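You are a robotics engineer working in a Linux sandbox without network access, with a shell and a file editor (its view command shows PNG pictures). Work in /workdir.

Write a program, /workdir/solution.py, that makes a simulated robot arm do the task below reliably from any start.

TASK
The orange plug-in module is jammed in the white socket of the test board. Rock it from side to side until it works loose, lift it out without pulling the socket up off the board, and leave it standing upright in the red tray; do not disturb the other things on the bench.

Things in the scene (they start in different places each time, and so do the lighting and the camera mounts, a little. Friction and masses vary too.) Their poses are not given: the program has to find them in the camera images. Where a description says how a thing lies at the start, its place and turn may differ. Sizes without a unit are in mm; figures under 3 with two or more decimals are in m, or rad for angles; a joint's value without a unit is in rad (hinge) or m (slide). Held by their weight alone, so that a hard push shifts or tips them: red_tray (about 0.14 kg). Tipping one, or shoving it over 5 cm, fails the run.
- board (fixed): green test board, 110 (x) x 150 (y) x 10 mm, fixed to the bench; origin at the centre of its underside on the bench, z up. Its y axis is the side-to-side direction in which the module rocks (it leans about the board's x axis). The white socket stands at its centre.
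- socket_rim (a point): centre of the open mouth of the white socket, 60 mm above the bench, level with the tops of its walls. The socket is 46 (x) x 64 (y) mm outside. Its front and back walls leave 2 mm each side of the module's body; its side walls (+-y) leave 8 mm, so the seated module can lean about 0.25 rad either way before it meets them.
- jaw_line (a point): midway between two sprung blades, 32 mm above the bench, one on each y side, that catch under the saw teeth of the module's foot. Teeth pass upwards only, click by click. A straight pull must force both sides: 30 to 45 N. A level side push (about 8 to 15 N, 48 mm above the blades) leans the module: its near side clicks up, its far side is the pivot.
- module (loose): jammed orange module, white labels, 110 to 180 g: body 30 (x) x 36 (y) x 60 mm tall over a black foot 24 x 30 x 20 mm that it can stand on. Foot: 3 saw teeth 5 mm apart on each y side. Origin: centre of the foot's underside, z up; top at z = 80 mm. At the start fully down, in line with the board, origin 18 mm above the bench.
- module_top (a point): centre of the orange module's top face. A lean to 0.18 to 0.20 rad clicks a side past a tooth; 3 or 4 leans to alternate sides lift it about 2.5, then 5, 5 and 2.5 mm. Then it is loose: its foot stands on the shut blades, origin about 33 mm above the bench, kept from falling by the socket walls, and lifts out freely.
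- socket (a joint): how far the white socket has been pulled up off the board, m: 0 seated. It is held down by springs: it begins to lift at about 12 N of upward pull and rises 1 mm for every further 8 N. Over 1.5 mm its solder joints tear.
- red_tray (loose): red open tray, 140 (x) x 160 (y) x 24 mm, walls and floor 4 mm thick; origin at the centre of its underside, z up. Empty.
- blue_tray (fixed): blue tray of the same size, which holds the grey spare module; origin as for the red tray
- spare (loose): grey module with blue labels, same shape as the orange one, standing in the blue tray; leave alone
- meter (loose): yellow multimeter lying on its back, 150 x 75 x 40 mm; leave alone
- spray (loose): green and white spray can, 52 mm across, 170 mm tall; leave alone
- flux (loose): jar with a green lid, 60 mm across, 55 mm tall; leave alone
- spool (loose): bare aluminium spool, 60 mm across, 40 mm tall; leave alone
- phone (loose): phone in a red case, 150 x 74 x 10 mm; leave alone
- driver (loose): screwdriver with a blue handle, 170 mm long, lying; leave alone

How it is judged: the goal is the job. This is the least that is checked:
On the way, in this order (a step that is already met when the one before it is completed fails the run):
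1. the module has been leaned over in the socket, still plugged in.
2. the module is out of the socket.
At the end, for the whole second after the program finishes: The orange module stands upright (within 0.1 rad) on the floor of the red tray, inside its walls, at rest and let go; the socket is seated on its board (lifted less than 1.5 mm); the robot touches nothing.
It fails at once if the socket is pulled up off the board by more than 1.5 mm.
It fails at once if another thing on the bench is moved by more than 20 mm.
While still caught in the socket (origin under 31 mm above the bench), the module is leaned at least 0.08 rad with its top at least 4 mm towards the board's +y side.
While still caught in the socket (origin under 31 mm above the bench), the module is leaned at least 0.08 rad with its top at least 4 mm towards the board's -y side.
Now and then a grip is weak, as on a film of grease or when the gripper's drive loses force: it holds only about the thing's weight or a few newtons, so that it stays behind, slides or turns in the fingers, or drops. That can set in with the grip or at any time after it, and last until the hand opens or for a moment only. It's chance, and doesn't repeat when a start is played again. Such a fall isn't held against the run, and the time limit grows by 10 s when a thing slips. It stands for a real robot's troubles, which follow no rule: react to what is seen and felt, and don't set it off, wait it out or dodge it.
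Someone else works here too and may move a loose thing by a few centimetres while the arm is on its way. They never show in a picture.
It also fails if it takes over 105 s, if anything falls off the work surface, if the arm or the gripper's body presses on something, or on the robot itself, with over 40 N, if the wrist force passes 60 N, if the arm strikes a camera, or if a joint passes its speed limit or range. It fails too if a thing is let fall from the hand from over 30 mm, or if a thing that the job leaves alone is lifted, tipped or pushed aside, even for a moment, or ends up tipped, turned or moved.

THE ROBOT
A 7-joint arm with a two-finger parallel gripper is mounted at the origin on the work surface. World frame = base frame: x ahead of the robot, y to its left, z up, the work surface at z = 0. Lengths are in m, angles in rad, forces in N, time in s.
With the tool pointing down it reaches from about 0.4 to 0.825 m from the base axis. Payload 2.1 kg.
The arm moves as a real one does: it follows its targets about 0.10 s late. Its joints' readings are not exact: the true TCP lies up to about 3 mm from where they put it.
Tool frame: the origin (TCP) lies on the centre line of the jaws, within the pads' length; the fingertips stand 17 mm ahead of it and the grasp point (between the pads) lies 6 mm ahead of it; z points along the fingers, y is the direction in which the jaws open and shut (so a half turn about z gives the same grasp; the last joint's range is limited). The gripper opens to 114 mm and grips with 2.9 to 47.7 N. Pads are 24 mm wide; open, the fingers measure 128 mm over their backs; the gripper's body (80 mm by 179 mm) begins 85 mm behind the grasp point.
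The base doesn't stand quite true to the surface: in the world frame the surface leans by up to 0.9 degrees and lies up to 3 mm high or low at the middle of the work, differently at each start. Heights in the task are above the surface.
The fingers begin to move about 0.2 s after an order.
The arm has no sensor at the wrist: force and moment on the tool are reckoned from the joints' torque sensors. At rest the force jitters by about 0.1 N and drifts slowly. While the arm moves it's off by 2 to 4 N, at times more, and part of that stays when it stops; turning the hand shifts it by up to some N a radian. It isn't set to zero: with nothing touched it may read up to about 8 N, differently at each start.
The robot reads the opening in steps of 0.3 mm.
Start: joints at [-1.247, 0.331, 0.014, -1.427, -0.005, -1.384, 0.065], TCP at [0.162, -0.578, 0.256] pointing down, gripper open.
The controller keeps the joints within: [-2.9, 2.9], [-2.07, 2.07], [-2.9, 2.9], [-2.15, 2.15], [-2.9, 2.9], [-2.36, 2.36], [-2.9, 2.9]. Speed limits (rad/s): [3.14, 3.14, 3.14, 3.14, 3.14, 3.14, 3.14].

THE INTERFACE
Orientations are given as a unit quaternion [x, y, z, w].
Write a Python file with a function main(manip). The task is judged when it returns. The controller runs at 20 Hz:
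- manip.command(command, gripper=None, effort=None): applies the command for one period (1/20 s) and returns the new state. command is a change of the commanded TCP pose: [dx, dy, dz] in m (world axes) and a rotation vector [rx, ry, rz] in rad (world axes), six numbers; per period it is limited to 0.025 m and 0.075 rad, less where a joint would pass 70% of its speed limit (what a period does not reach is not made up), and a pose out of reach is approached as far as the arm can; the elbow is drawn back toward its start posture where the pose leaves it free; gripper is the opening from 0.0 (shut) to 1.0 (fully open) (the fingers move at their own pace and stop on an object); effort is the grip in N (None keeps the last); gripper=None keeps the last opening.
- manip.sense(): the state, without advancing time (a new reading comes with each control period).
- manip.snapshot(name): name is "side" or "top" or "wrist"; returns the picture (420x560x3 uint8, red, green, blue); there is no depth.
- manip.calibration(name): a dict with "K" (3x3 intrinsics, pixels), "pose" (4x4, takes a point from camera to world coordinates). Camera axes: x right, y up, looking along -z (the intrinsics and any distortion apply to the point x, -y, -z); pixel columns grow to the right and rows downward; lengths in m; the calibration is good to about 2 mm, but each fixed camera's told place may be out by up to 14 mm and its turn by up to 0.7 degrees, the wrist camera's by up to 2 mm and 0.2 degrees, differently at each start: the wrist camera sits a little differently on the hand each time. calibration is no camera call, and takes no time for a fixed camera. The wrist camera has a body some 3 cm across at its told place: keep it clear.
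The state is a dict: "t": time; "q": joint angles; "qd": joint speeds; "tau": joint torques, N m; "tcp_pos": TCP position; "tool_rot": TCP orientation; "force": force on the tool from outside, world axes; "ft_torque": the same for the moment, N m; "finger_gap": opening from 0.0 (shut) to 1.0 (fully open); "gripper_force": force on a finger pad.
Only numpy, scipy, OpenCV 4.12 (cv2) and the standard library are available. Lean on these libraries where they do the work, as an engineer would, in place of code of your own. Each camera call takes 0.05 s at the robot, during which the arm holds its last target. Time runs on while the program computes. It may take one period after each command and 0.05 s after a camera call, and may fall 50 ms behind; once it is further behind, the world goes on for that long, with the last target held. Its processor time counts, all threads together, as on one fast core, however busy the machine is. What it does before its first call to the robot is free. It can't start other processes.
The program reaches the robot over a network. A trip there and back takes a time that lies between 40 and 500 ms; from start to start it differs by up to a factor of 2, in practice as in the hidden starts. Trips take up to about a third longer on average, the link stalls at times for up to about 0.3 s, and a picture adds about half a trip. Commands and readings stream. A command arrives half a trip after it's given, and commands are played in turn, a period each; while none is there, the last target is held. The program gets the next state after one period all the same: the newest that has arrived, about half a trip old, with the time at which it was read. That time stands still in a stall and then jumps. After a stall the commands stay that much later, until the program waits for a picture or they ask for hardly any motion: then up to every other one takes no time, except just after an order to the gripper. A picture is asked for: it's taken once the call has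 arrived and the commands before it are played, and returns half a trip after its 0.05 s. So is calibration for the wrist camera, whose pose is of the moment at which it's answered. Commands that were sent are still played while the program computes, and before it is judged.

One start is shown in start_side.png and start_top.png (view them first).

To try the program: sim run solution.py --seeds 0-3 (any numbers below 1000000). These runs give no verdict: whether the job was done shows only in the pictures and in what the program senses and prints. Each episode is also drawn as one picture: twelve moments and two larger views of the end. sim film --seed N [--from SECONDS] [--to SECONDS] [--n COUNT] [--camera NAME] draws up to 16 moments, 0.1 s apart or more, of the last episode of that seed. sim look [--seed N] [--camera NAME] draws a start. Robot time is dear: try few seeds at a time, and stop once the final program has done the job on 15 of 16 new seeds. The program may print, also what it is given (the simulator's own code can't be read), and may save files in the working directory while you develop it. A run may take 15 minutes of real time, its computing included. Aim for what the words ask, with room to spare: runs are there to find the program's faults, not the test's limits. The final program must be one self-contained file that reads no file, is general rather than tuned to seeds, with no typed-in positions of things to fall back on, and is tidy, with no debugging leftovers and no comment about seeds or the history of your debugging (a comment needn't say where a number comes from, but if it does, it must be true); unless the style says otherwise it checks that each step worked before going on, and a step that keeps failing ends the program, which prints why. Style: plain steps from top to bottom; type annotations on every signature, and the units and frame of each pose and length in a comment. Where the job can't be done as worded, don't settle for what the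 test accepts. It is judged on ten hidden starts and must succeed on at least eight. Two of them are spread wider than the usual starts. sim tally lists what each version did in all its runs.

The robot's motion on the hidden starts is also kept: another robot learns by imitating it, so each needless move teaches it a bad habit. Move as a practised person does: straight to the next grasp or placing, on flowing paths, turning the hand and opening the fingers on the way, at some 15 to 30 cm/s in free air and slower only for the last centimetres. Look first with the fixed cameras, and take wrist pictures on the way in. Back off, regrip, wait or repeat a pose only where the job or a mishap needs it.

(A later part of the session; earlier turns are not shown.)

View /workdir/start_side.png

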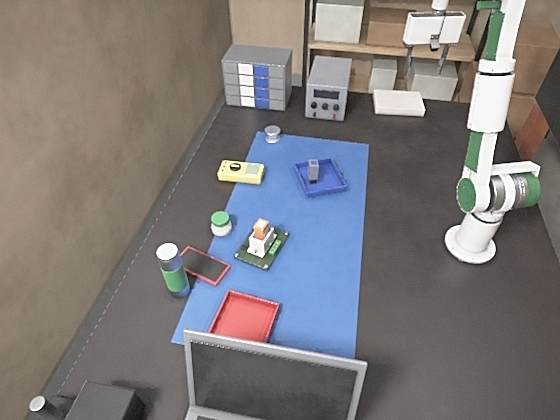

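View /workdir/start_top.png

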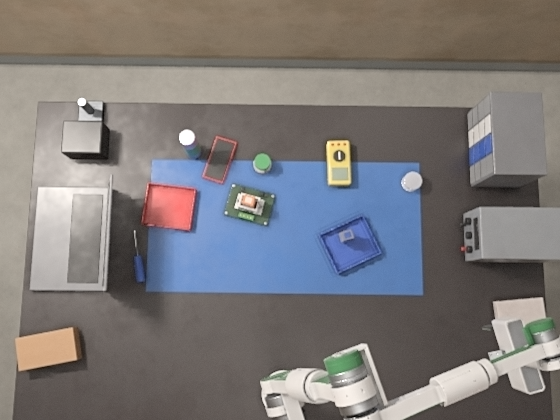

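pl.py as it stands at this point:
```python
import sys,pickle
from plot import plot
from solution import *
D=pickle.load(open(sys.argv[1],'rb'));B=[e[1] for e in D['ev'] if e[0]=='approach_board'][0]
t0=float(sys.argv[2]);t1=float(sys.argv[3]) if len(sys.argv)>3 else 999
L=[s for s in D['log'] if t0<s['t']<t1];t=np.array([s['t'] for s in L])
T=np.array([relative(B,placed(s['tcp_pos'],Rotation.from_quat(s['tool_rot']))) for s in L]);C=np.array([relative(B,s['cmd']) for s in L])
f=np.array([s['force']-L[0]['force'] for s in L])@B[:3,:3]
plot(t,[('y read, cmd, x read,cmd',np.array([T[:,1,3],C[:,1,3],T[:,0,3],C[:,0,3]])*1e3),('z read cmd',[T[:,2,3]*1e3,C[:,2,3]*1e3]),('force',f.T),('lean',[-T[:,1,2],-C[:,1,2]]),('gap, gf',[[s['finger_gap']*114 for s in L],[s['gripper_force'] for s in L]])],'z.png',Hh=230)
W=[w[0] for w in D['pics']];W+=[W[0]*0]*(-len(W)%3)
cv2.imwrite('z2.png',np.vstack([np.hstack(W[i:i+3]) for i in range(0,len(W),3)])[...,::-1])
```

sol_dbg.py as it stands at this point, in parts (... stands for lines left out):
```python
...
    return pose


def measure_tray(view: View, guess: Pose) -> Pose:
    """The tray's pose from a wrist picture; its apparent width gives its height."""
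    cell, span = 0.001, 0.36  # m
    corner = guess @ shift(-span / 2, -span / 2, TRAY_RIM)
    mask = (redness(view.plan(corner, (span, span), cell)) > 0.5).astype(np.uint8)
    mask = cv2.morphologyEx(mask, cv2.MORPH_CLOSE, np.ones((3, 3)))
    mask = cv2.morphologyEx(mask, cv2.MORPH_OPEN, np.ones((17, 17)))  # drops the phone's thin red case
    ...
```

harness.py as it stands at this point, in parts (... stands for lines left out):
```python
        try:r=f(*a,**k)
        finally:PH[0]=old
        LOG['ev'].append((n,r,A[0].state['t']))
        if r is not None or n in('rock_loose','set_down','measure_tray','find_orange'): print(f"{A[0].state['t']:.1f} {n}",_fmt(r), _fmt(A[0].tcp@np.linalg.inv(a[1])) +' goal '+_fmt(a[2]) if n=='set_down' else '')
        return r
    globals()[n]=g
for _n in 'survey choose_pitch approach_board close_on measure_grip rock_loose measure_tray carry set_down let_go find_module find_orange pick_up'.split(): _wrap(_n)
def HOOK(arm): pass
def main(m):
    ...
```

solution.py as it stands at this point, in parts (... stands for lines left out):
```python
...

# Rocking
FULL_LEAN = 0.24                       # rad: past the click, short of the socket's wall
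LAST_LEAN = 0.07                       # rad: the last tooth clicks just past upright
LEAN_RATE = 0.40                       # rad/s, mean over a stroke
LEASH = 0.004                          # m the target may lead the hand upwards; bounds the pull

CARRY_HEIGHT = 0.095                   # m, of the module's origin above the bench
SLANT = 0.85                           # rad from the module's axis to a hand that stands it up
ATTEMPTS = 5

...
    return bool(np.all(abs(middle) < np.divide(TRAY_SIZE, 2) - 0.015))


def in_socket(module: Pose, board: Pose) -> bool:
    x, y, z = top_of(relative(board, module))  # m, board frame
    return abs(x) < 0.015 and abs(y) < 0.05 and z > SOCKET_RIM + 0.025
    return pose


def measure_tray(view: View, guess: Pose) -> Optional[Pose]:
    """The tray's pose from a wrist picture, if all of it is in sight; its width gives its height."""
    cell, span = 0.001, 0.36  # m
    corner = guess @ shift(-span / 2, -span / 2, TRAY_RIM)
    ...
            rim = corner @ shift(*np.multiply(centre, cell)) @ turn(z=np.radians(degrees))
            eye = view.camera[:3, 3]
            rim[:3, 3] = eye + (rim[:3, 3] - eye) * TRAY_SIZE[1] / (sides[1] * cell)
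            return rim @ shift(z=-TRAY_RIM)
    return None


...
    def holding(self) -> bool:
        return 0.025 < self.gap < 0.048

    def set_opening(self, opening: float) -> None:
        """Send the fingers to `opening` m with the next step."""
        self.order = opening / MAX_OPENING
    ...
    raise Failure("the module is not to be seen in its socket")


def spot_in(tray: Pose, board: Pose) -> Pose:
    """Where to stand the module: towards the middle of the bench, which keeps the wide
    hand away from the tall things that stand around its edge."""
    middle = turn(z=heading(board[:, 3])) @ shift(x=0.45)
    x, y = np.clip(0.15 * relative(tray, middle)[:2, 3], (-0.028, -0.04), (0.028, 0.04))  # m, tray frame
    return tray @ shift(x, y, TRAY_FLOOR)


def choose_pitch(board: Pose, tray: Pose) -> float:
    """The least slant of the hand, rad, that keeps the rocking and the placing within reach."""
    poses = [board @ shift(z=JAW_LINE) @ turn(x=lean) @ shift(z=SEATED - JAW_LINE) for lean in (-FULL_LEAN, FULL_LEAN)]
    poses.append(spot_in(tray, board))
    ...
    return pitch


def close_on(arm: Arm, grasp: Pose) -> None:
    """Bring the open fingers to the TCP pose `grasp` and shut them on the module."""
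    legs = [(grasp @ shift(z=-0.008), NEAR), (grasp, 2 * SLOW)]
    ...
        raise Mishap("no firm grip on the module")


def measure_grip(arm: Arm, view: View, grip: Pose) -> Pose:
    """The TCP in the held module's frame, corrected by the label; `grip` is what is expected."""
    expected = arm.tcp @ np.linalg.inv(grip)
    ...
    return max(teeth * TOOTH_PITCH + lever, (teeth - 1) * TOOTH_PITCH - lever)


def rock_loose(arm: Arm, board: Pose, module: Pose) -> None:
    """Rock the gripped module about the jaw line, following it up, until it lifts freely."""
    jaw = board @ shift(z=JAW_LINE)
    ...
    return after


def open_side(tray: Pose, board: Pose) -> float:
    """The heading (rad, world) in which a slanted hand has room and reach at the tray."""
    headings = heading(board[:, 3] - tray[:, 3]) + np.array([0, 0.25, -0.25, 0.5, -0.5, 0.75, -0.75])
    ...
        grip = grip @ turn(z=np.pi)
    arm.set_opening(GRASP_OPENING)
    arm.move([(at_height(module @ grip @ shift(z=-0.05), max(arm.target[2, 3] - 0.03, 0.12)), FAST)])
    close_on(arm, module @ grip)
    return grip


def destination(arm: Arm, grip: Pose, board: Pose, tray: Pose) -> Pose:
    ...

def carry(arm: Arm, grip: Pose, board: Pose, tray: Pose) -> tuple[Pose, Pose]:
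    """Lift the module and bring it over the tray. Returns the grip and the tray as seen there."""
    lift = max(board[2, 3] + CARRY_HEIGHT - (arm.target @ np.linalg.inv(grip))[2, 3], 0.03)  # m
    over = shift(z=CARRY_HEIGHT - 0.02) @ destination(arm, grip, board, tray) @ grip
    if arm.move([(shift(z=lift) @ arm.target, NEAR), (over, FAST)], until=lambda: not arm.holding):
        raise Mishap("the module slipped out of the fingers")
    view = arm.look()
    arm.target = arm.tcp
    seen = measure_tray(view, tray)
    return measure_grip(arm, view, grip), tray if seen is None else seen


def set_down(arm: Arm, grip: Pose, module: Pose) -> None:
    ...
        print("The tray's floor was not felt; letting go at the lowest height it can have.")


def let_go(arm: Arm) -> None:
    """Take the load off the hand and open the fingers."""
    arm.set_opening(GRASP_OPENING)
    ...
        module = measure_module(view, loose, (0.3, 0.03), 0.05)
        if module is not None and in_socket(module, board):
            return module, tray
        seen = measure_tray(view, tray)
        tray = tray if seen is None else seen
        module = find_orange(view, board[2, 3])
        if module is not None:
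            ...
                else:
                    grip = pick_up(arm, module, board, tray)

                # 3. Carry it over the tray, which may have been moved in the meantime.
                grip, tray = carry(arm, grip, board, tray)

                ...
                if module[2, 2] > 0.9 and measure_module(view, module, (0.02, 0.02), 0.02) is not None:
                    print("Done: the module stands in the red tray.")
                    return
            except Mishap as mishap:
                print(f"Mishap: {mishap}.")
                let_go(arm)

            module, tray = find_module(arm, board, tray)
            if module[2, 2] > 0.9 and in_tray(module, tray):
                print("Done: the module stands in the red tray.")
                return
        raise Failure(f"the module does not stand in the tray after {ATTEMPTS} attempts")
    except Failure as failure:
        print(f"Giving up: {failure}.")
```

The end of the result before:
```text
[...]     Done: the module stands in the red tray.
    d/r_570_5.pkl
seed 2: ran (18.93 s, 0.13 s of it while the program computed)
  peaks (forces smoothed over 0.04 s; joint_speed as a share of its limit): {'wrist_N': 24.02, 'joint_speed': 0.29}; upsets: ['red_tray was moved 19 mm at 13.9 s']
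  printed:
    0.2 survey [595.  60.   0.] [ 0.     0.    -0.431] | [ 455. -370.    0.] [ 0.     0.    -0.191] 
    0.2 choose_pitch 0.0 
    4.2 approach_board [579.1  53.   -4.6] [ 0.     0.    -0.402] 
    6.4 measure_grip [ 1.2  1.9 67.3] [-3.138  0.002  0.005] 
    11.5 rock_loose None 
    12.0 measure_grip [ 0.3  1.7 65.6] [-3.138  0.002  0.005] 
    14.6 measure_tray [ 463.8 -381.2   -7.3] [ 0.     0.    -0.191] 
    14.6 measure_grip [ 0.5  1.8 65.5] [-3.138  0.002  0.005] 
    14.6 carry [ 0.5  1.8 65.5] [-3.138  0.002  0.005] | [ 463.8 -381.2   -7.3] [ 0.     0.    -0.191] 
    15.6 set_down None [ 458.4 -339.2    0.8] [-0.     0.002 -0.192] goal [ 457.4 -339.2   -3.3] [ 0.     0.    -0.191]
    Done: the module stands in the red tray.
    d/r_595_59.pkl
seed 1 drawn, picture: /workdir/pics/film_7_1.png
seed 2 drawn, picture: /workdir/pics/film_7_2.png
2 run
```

```bash
cd /workdir; python3 pl.py d/r_595_59.pkl 4.3 12.8
```

View /workdir/z.png

View /workdir/z2.png

View /workdir/pics/film_7_1.png

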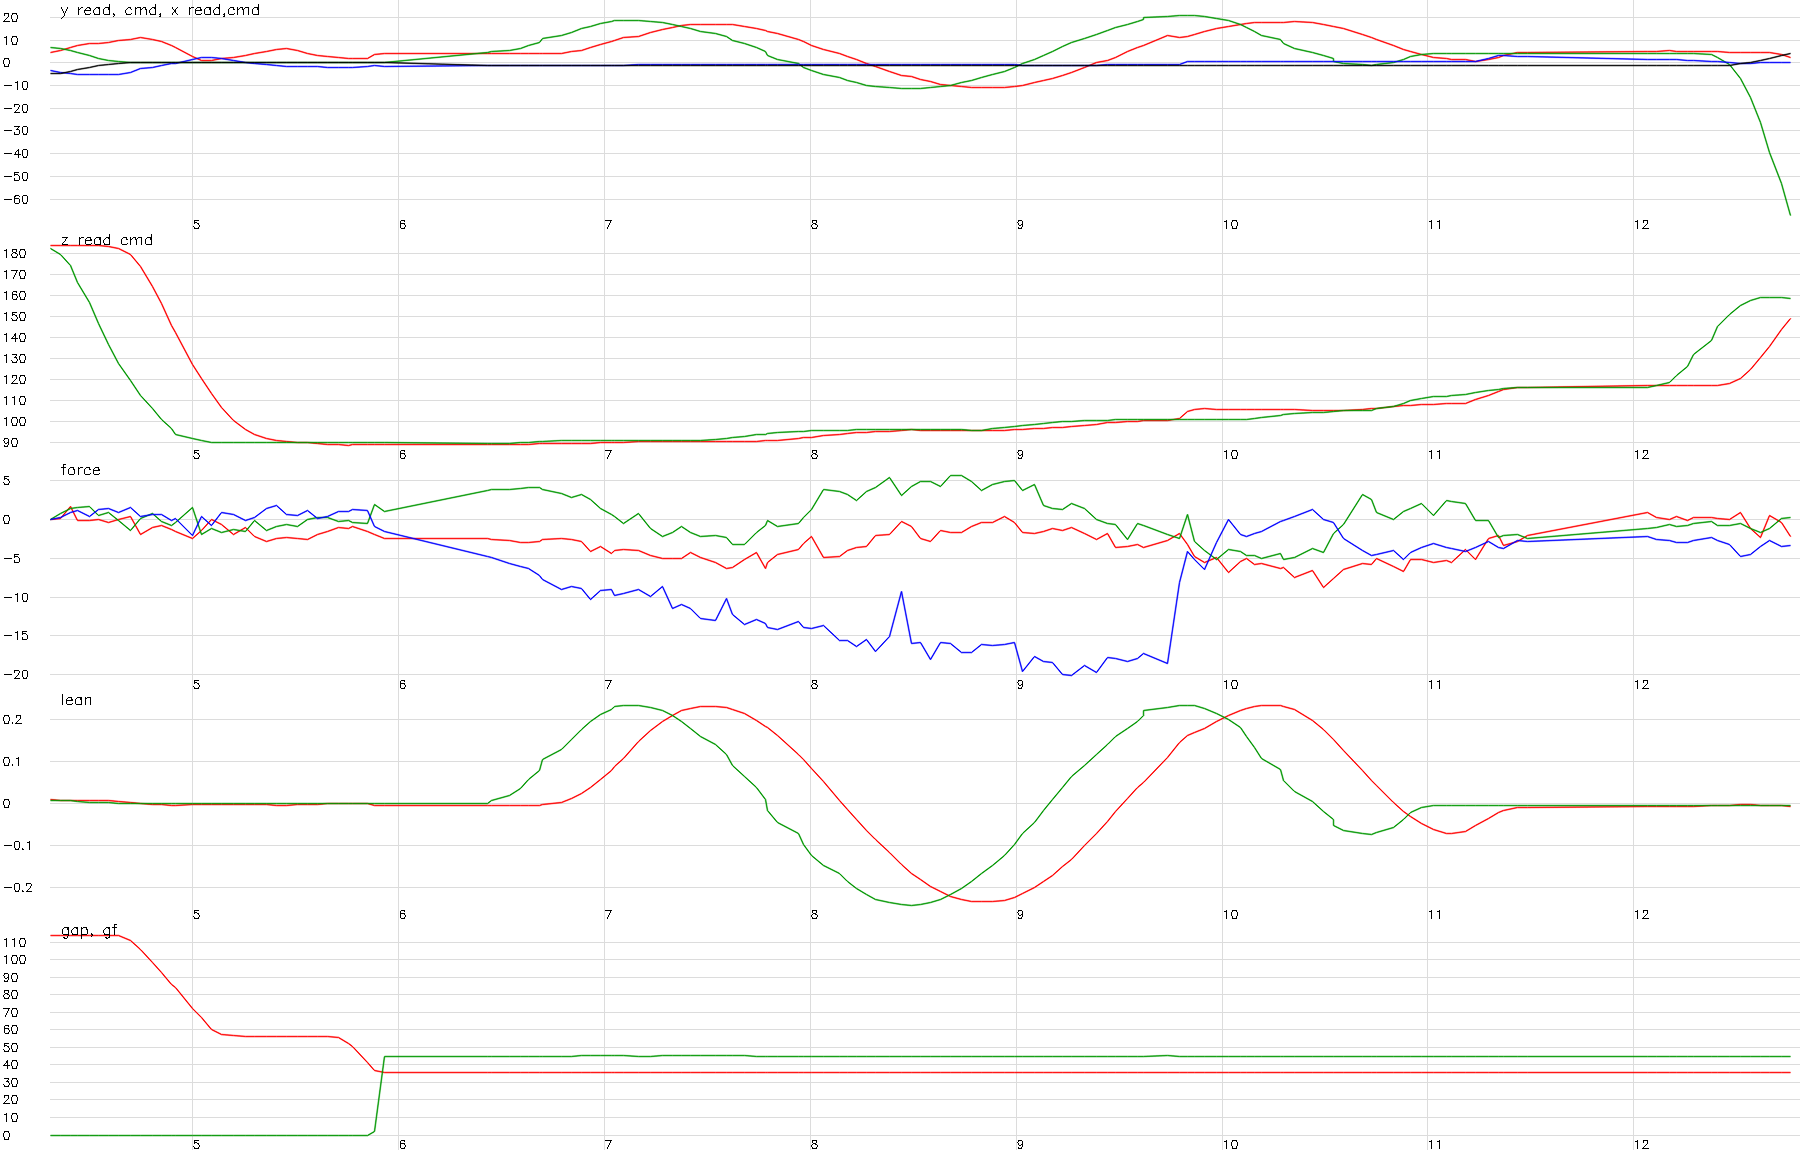

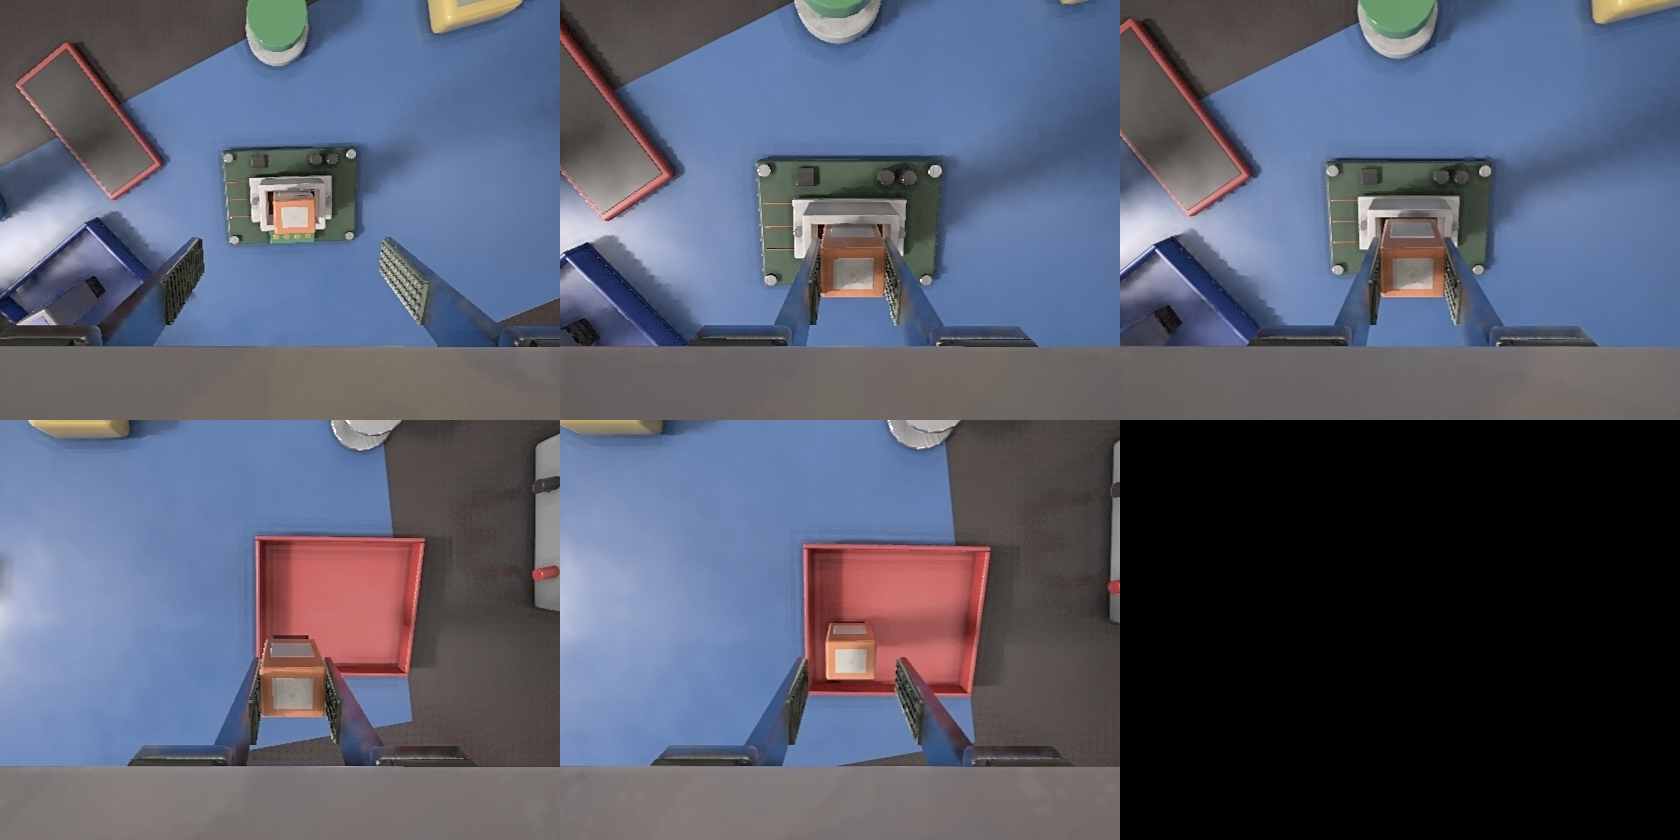

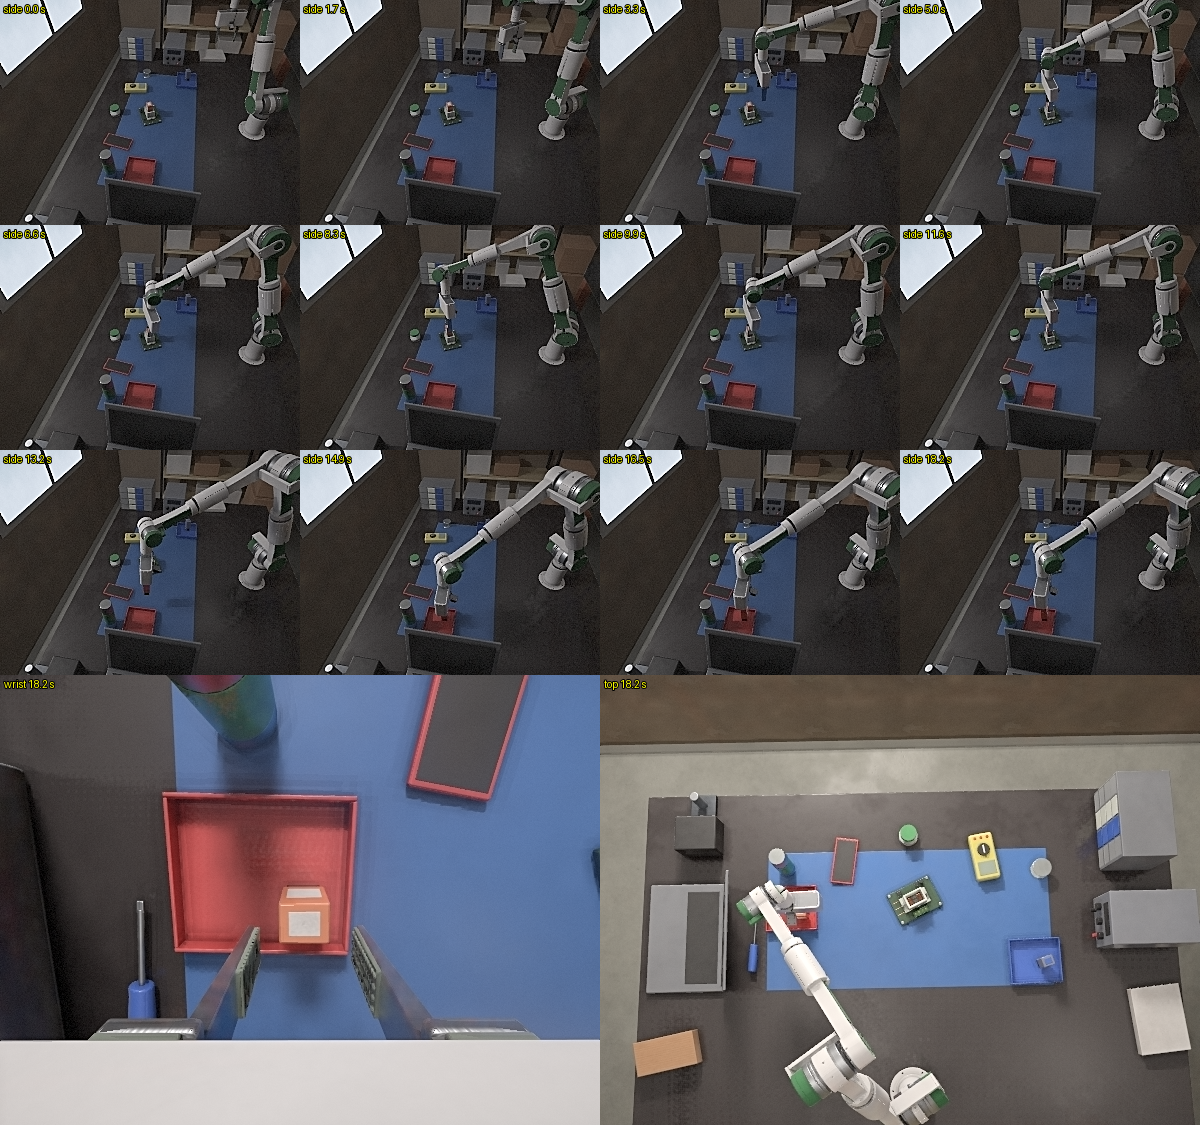

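```bash
cd /workdir; python3 - <<'E'
s=open('solution.py').read()
def cut(a,b,new):
    global s
    i=s.index(a);j=s.index(b,i);s=s[:i]+new+s[j:]
def rep(a,b):
    global s
    assert s.count(a)==1,a
    s=s.replace(a,b)
rep("LAST_LEAN = 0.07 ","LAST_LEAN = 0.09 ")
cut("LEASH = ","\nCARRY_HEIGHT",'''GIVE = 0.0002                          # m/N by which the hand yields to force at once
CREEP = 0.00015                        # m/(N s) by which it goes on yielding
TRIAL_LIFT = 0.002                     # m: too little to strain the socket if still caught
''')
cut("def spot_in","def choose_pitch",'''def spot_in(tray: Pose, board: Pose) -> Pose:
    """Where to stand the module. In a tray far out to the side it goes nearer the board,
    which keeps the wide hand from the tall things around the bench's edge."""
    sideways = relative(tray, board)[1, 3]  # m, tray frame
    x = np.clip(0.44 - np.hypot(*tray[:2, 3]), 0, 0.025)
    y = np.sign(sideways) * np.clip(0.2 * (abs(tray[1, 3]) - 0.2), 0, 0.04)
    return tray @ shift(x, y, TRAY_FLOOR)


''')
cut("def close_on","def measure_grip",'''def close_on(arm: Arm, grasp: Pose) -> Array:
    """Bring the open fingers to the TCP pose `grasp` and order them shut.

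    Returns the force reading (N, world) from just before they touch.
    """
    legs = [(grasp @ shift(z=-0.05), FAST), (grasp @ shift(z=-0.008), NEAR), (grasp, 2 * SLOW)]
    between_fingers = np.linalg.norm(relative(grasp, arm.target)[:3, 3]) < 0.025
    before = arm.force
    arm.set_opening(GRASP_OPENING)
    if arm.move(legs[2:] if between_fingers else legs, until=lambda: arm.force[2] - before[2] > 15):
        arm.move([(arm.target @ shift(z=-0.05), NEAR)])
        raise Mishap("the fingers landed on something")

    arm.set_opening(0.0)
    forces = [arm.force]
    for _ in range(round(0.45 / PERIOD)):
        arm.step(arm.target)
        if arm.state["gripper_force"] < 0.5:
            forces.append(arm.force)
    return np.mean(forces[-5:], axis=0)


def check_grip(arm: Arm) -> None:
    if not (arm.firm or arm.wait(lambda: arm.firm, 1.0)):
        raise Mishap("no firm grip on the module")


''')
rep('''    def set_opening(''','''    @property
    def firm(self) -> bool:
        return self.holding and self.state["gripper_force"] > GRIP_FORCE / 2

    @property
    def force(self) -> Array:
        """On the tool, N, world; it has an unknown offset."""
        return self.state["force"]

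    def set_opening(''')
cut("def rock_loose","def open_side",'''def slid(arm: Arm, before: Pose, after: Pose) -> bool:
    """Has the module's top moved in the wrist picture between two measured grips?"""
    a, b = (top_of(np.linalg.inv(grip)) - arm.mount[:3, 3] for grip in (before, after))  # m, tool frame
    return np.linalg.norm(np.cross(a, b)) / (a @ b) > 0.009  # rad: a slide of about 3.5 mm


def rock_loose(arm: Arm, jaw: Pose, lean: float, risen: float, grip: Pose, idle: Array) -> Pose:
    """Rock the gripped module about the jaw line `jaw`, following it up, until it is loose.

    It starts leaning by `lean` rad towards the jaw frame's +y and `risen` m above its seat.
    The hand yields to any force beyond the reading `idle` (N, world), so that it is the lean
    that frees each tooth and not a pull. Returns the TCP in the module's frame.
    """
    teeth = int(np.clip(round((risen + FOOT_HALF_WIDTH * abs(lean)) / TOOTH_PITCH), 0, TEETH))
    side = -1 if lean > 0.05 else 1
    risen = rise_at(lean, side, teeth)
    hand = shift(z=-risen) @ relative(jaw @ turn(x=-lean), arm.target)  # TCP in the jaw frame, module seated
    seat = np.linalg.norm(relative(jaw, arm.tcp)[1:3, 3]) - risen       # m, as read, jaw line to TCP
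    load, crept = np.zeros(3), np.zeros(3)                              # N and m, world

    def sweep(start: float, end: float, rise: Callable[[float], float]) -> None:
        nonlocal load, crept
        steps = round((0.15 + abs(end - start) / LEAN_RATE) / PERIOD)
        for angle in start + (end - start) * (1 - np.cos(np.linspace(0, np.pi, steps + 1)[1:])) / 2:
            load += 0.3 * (arm.force - idle - load)
            crept += CREEP * PERIOD * load
            arm.step(shift(*(GIVE * load + crept)) @ jaw @ turn(x=-angle) @ shift(z=rise(angle)) @ hand)
            if not arm.firm:
                raise Mishap("the grip gave way while rocking")

    loose = TEETH * TOOTH_PITCH  # m of rise at which the foot stands on the shut blades
    for _ in range(3):
        for held in range(teeth, TEETH + 1):
            end = side * (FULL_LEAN if held < TEETH else LAST_LEAN)
            sweep(lean, end, lambda angle: rise_at(angle, side, held))
            lean, side = end, -side
        sweep(lean, 0.0, lambda angle: loose + TRIAL_LIFT)

        now = measure_grip(arm, arm.look(), grip)
        if slid(arm, grip, now):
            raise Mishap("the module slid in the fingers")
        risen = np.linalg.norm(relative(jaw, arm.tcp)[1:3, 3]) - seat
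        if risen > loose - 0.001 and idle[2] - arm.force[2] < 9:
            return now
        print("The module is still caught; rocking it some more.")
        lean, teeth = 0.0, int(np.clip(round(risen / TOOTH_PITCH), 0, TEETH - 1))
        crept[2] = 0.0
    raise Mishap("the module does not come loose")


def unplug(arm: Arm, board: Pose, module: Pose, pitch: float) -> Pose:
    """Grip the module in its socket and work it loose. Returns the TCP in the module's frame."""
    jaw = board @ shift(z=JAW_LINE)
    top = top_of(relative(jaw, module))  # m, jaw frame
    lean = float(np.arctan2(top[1], top[2]))
    risen = np.hypot(top[1], top[2]) + JAW_LINE - SEATED - MODULE_TOP
    module = jaw @ shift(*top) @ turn(x=-lean) @ shift(z=-MODULE_TOP)

    idle = close_on(arm, module @ grip_at(pitch))
    view = arm.look()
    if not arm.firm:
        check_grip(arm)
        view = arm.look()
    return rock_loose(arm, jaw, lean, risen, measure_grip(arm, view, grip_at(pitch)), idle)


''')
rep('''    close_on(arm, module @ grip)
''','''    close_on(arm, module @ grip)
    check_grip(arm)
''')
cut("def carry","def let_go",'''def carry(arm: Arm, grip: Pose, board: Pose, tray: Pose) -> None:
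    """Lift the module clear and bring it over the tray."""
    lift = max(board[2, 3] + CARRY_HEIGHT - (arm.target @ np.linalg.inv(grip))[2, 3], 0.03)  # m
    lifted = shift(z=lift) @ arm.target
    goal = destination(arm, grip, board, tray) @ grip
    nearly = shift(*0.12 * (lifted - goal)[:2, 3], CARRY_HEIGHT - TRAY_FLOOR) @ goal
    if arm.move([(lifted, NEAR), (nearly, FAST), (shift(z=HOVER) @ goal, FAST)], until=lambda: not arm.holding):
        raise Mishap("the module slipped out of the fingers")


def set_down(arm: Arm, grip: Pose, board: Pose, tray: Pose) -> tuple[Pose, Pose]:
    """Look at the tray, which may have been moved, and lower the module until the floor is felt.

    Returns the module's pose and the tray's.
    """
    for _ in range(3):
        view = arm.look()
        arm.target = arm.tcp
        grip, tray = measure_grip(arm, view, grip), measure_tray(view, tray)
        module = destination(arm, grip, board, tray)
        goal, idle = module @ grip, arm.force

        def short() -> float:
            return arm.tcp[2, 3] - goal[2, 3]

        def landed() -> bool:
            return arm.force[2] - idle[2] > (4 if short() < 0.005 else 10)

        legs = [(shift(z=0.035) @ goal, FAST), (shift(z=0.008) @ goal, NEAR),
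                (shift(z=0.001) @ goal, SLOW), (shift(z=-0.014) @ goal, SLOW / 2)]
        felt = arm.move(legs, until=lambda: landed() or not arm.holding)
        if not arm.holding:
            raise Mishap("the module slipped out of the fingers")
        if not felt:
            print("The tray's floor was not felt; letting go at the lowest height it can have.")
        if short() < 0.012:
            return module, tray
        print("The module met something above the tray's floor; looking again.")
        arm.move([(shift(z=HOVER) @ goal, NEAR)])
    raise Failure("the module cannot be brought down to the tray's floor")


''')
rep("SLANT = ","HOVER = 0.055                          # m above the tray's floor from which to look at it\nSLANT = ")
rep('''def measure_tray(view: View, guess: Pose) -> Optional[Pose]:
    """The tray's pose from a wrist picture, if all of it is in sight; its width gives its height."""''','''def measure_tray(view: View, guess: Pose) -> Pose:
    """The tray's pose from a wrist picture, in which its width gives its height.

    `guess`, the pose in which it was last seen, stands if its outline is not in sight.
    """''')
rep('''            return rim @ shift(z=-TRAY_RIM)
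    return None''','''            return rim @ shift(z=-TRAY_RIM)
    return guess''')
rep('''        seen = measure_tray(view, tray)
        tray = tray if seen is None else seen
''','''        tray = measure_tray(view, tray)
''')
cut("                # 3. Carry","            except Mishap",'''                # 3. Carry it over the tray and set it down.
                carry(arm, grip, board, tray)
                module, tray = set_down(arm, grip, board, tray)

                # 4. Let go and draw the hand back.
                let_go(arm)
                view = arm.look_from([(arm.target @ shift(z=-0.055), NEAR)])

                # 5. See that it stands where it was put, and that the tray is still around it.
                tray = measure_tray(view, tray)
                if stands_in(module, tray) and measure_module(view, module, (0.02, 0.02), 0.02) is not None:
                    break
''')
cut("            module, tray = find_module","    except Failure",'''            module, tray = find_module(arm, board, tray)
            if stands_in(module, tray):
                break
        else:
            raise Failure(f"the module does not stand in the tray after {ATTEMPTS} attempts")
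        print("Done: the module stands in the red tray.")
''')
rep("def in_socket",'''def stands_in(module: Pose, tray: Pose) -> bool:
    return module[2, 2] > 0.9 and in_tray(module, tray)


def in_socket''')
open('solution.py','w').write(s)
h=open('harness.py').read()
h=h.replace("""_fmt(A[0].tcp@np.linalg.inv(a[1])) +' goal '+_fmt(a[2]) if n=='set_down' else '')""","""'landed '+_fmt(A[0].tcp@np.linalg.inv([e for e in LOG['ev'] if e[0]=='measure_grip'][-1][1])) if n=='set_down' else '')
        if n=='rock_loose':
            L=[s for s in LOG['log'] if s['ph']==n];F=np.array([s['force']-a[5] for s in L])
            print('   F min',F.min(0).round(1),'max',F.max(0).round(1),'end',(A[0].force-a[5]).round(1),'rise %.1f'%(1e3*(A[0].tcp[2,3]-L[0]['tcp_pos'][2])),'q4 %.2f'%min(s['q'][3] for s in L))""").replace("choose_pitch approach_board close_on","choose_pitch approach_board").replace("if r is not None or","if (r is not None and n!='survey') or").replace(" carry ", " close_on carry ")
open('harness.py','w').write(h)
E
cat solution.py harness.py > dev.py; sim run dev.py --seeds 2; sim run dev.py --seeds 44;  python3 pl.py d/r_595_59.pkl 4.3 12
```

View /workdir/z.png

```text
seed 2: ran (18.45 s, 0.05 s of it while the program computed)
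  peaks (forces smoothed over 0.04 s; joint_speed as a share of its limit): {'wrist_N': 17.64, 'joint_speed': 0.26}; upsets: ['red_tray was moved 19 mm at 13.4 s']
  printed:
    0.2 choose_pitch 0.0 
    4.1 approach_board [578.8  55.1  -4.7] [ 0.     0.    -0.393] 
    5.6 close_on [-0.915  1.373 -1.38 ] 
    6.0 measure_grip [ 1.4  1.9 67.7] [3.142 0.    0.   ] 
    11.3 measure_grip [ 1.3  1.9 67.5] [3.142 0.    0.   ] 
    11.3 rock_loose [ 1.3  1.9 67.5] [3.142 0.    0.   ] 
       F min [-4.9 -2.5 -7.5] max [2.6 7.4 6.5] end [ 0.1 -0.6 -1.6] rise 16.5 q4 -1.80
    14.0 measure_grip [ 1.6  2.  67.7] [3.142 0.    0.   ] 
    14.0 measure_tray [ 465.7 -380.4   -6.8] [ 0.     0.    -0.191] 
    15.2 set_down [ 472.6 -345.    -2.8] [ 0.     0.    -0.191] | [ 465.7 -380.4   -6.8] [ 0.     0.    -0.191] landed [ 472.9 -345.4   -1.6] [-0.001  0.001 -0.19 ]
    17.0 measure_tray [ 463.5 -381.2   -5.2] [ 0.     0.    -0.191] 
    Done: the module stands in the red tray.
    d/r_595_59.pkl
seed 2 drawn, picture: /workdir/pics/film_8_2.png
1 run
seed 44: ran (18.17 s)
  peaks (forces smoothed over 0.04 s; joint_speed as a share of its limit): {'wrist_N': 24.8, 'joint_speed': 0.37}
  printed:
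    0.1 choose_pitch 0.07 
    3.8 approach_board [426.3  19.8   1.7] [0.    0.    0.484] 
    5.3 close_on [-2.046 -1.302  3.536] 
    5.8 measure_grip [ 4.4 -0.4 75.8] [3.142 0.07  0.   ] 
    11.0 measure_grip [ 3.2 -0.4 74.3] [3.142 0.07  0.   ] 
    11.0 rock_loose [ 3.2 -0.4 74.3] [3.142 0.07  0.   ] 
       F min [ -6.7  -3.2 -16.7] max [0.3 2.2 5.9] end [ 1.  -0.4 -3.6] rise 15.3 q4 -2.13
    13.7 measure_grip [ 2.8 -0.1 74.3] [3.142 0.07  0.   ] 
    13.7 measure_tray [ 447.6 -326.8    0.3] [ 0.     0.    -0.044] 
    14.8 set_down [ 448.7 -301.5    4.3] [ 0.     0.    -0.044] | [ 447.6 -326.8    0.3] [ 0.     0.    -0.044] landed [ 448.6 -301.8    7.6] [-0.     0.002 -0.044]
    16.8 measure_tray [ 444.  -327.7    0.3] [ 0.     0.    -0.044] 
    Done: the module stands in the red tray.
    d/r_435_25.pkl
seed 44 drawn, picture: /workdir/pics/film_9_44.png
1 run
```

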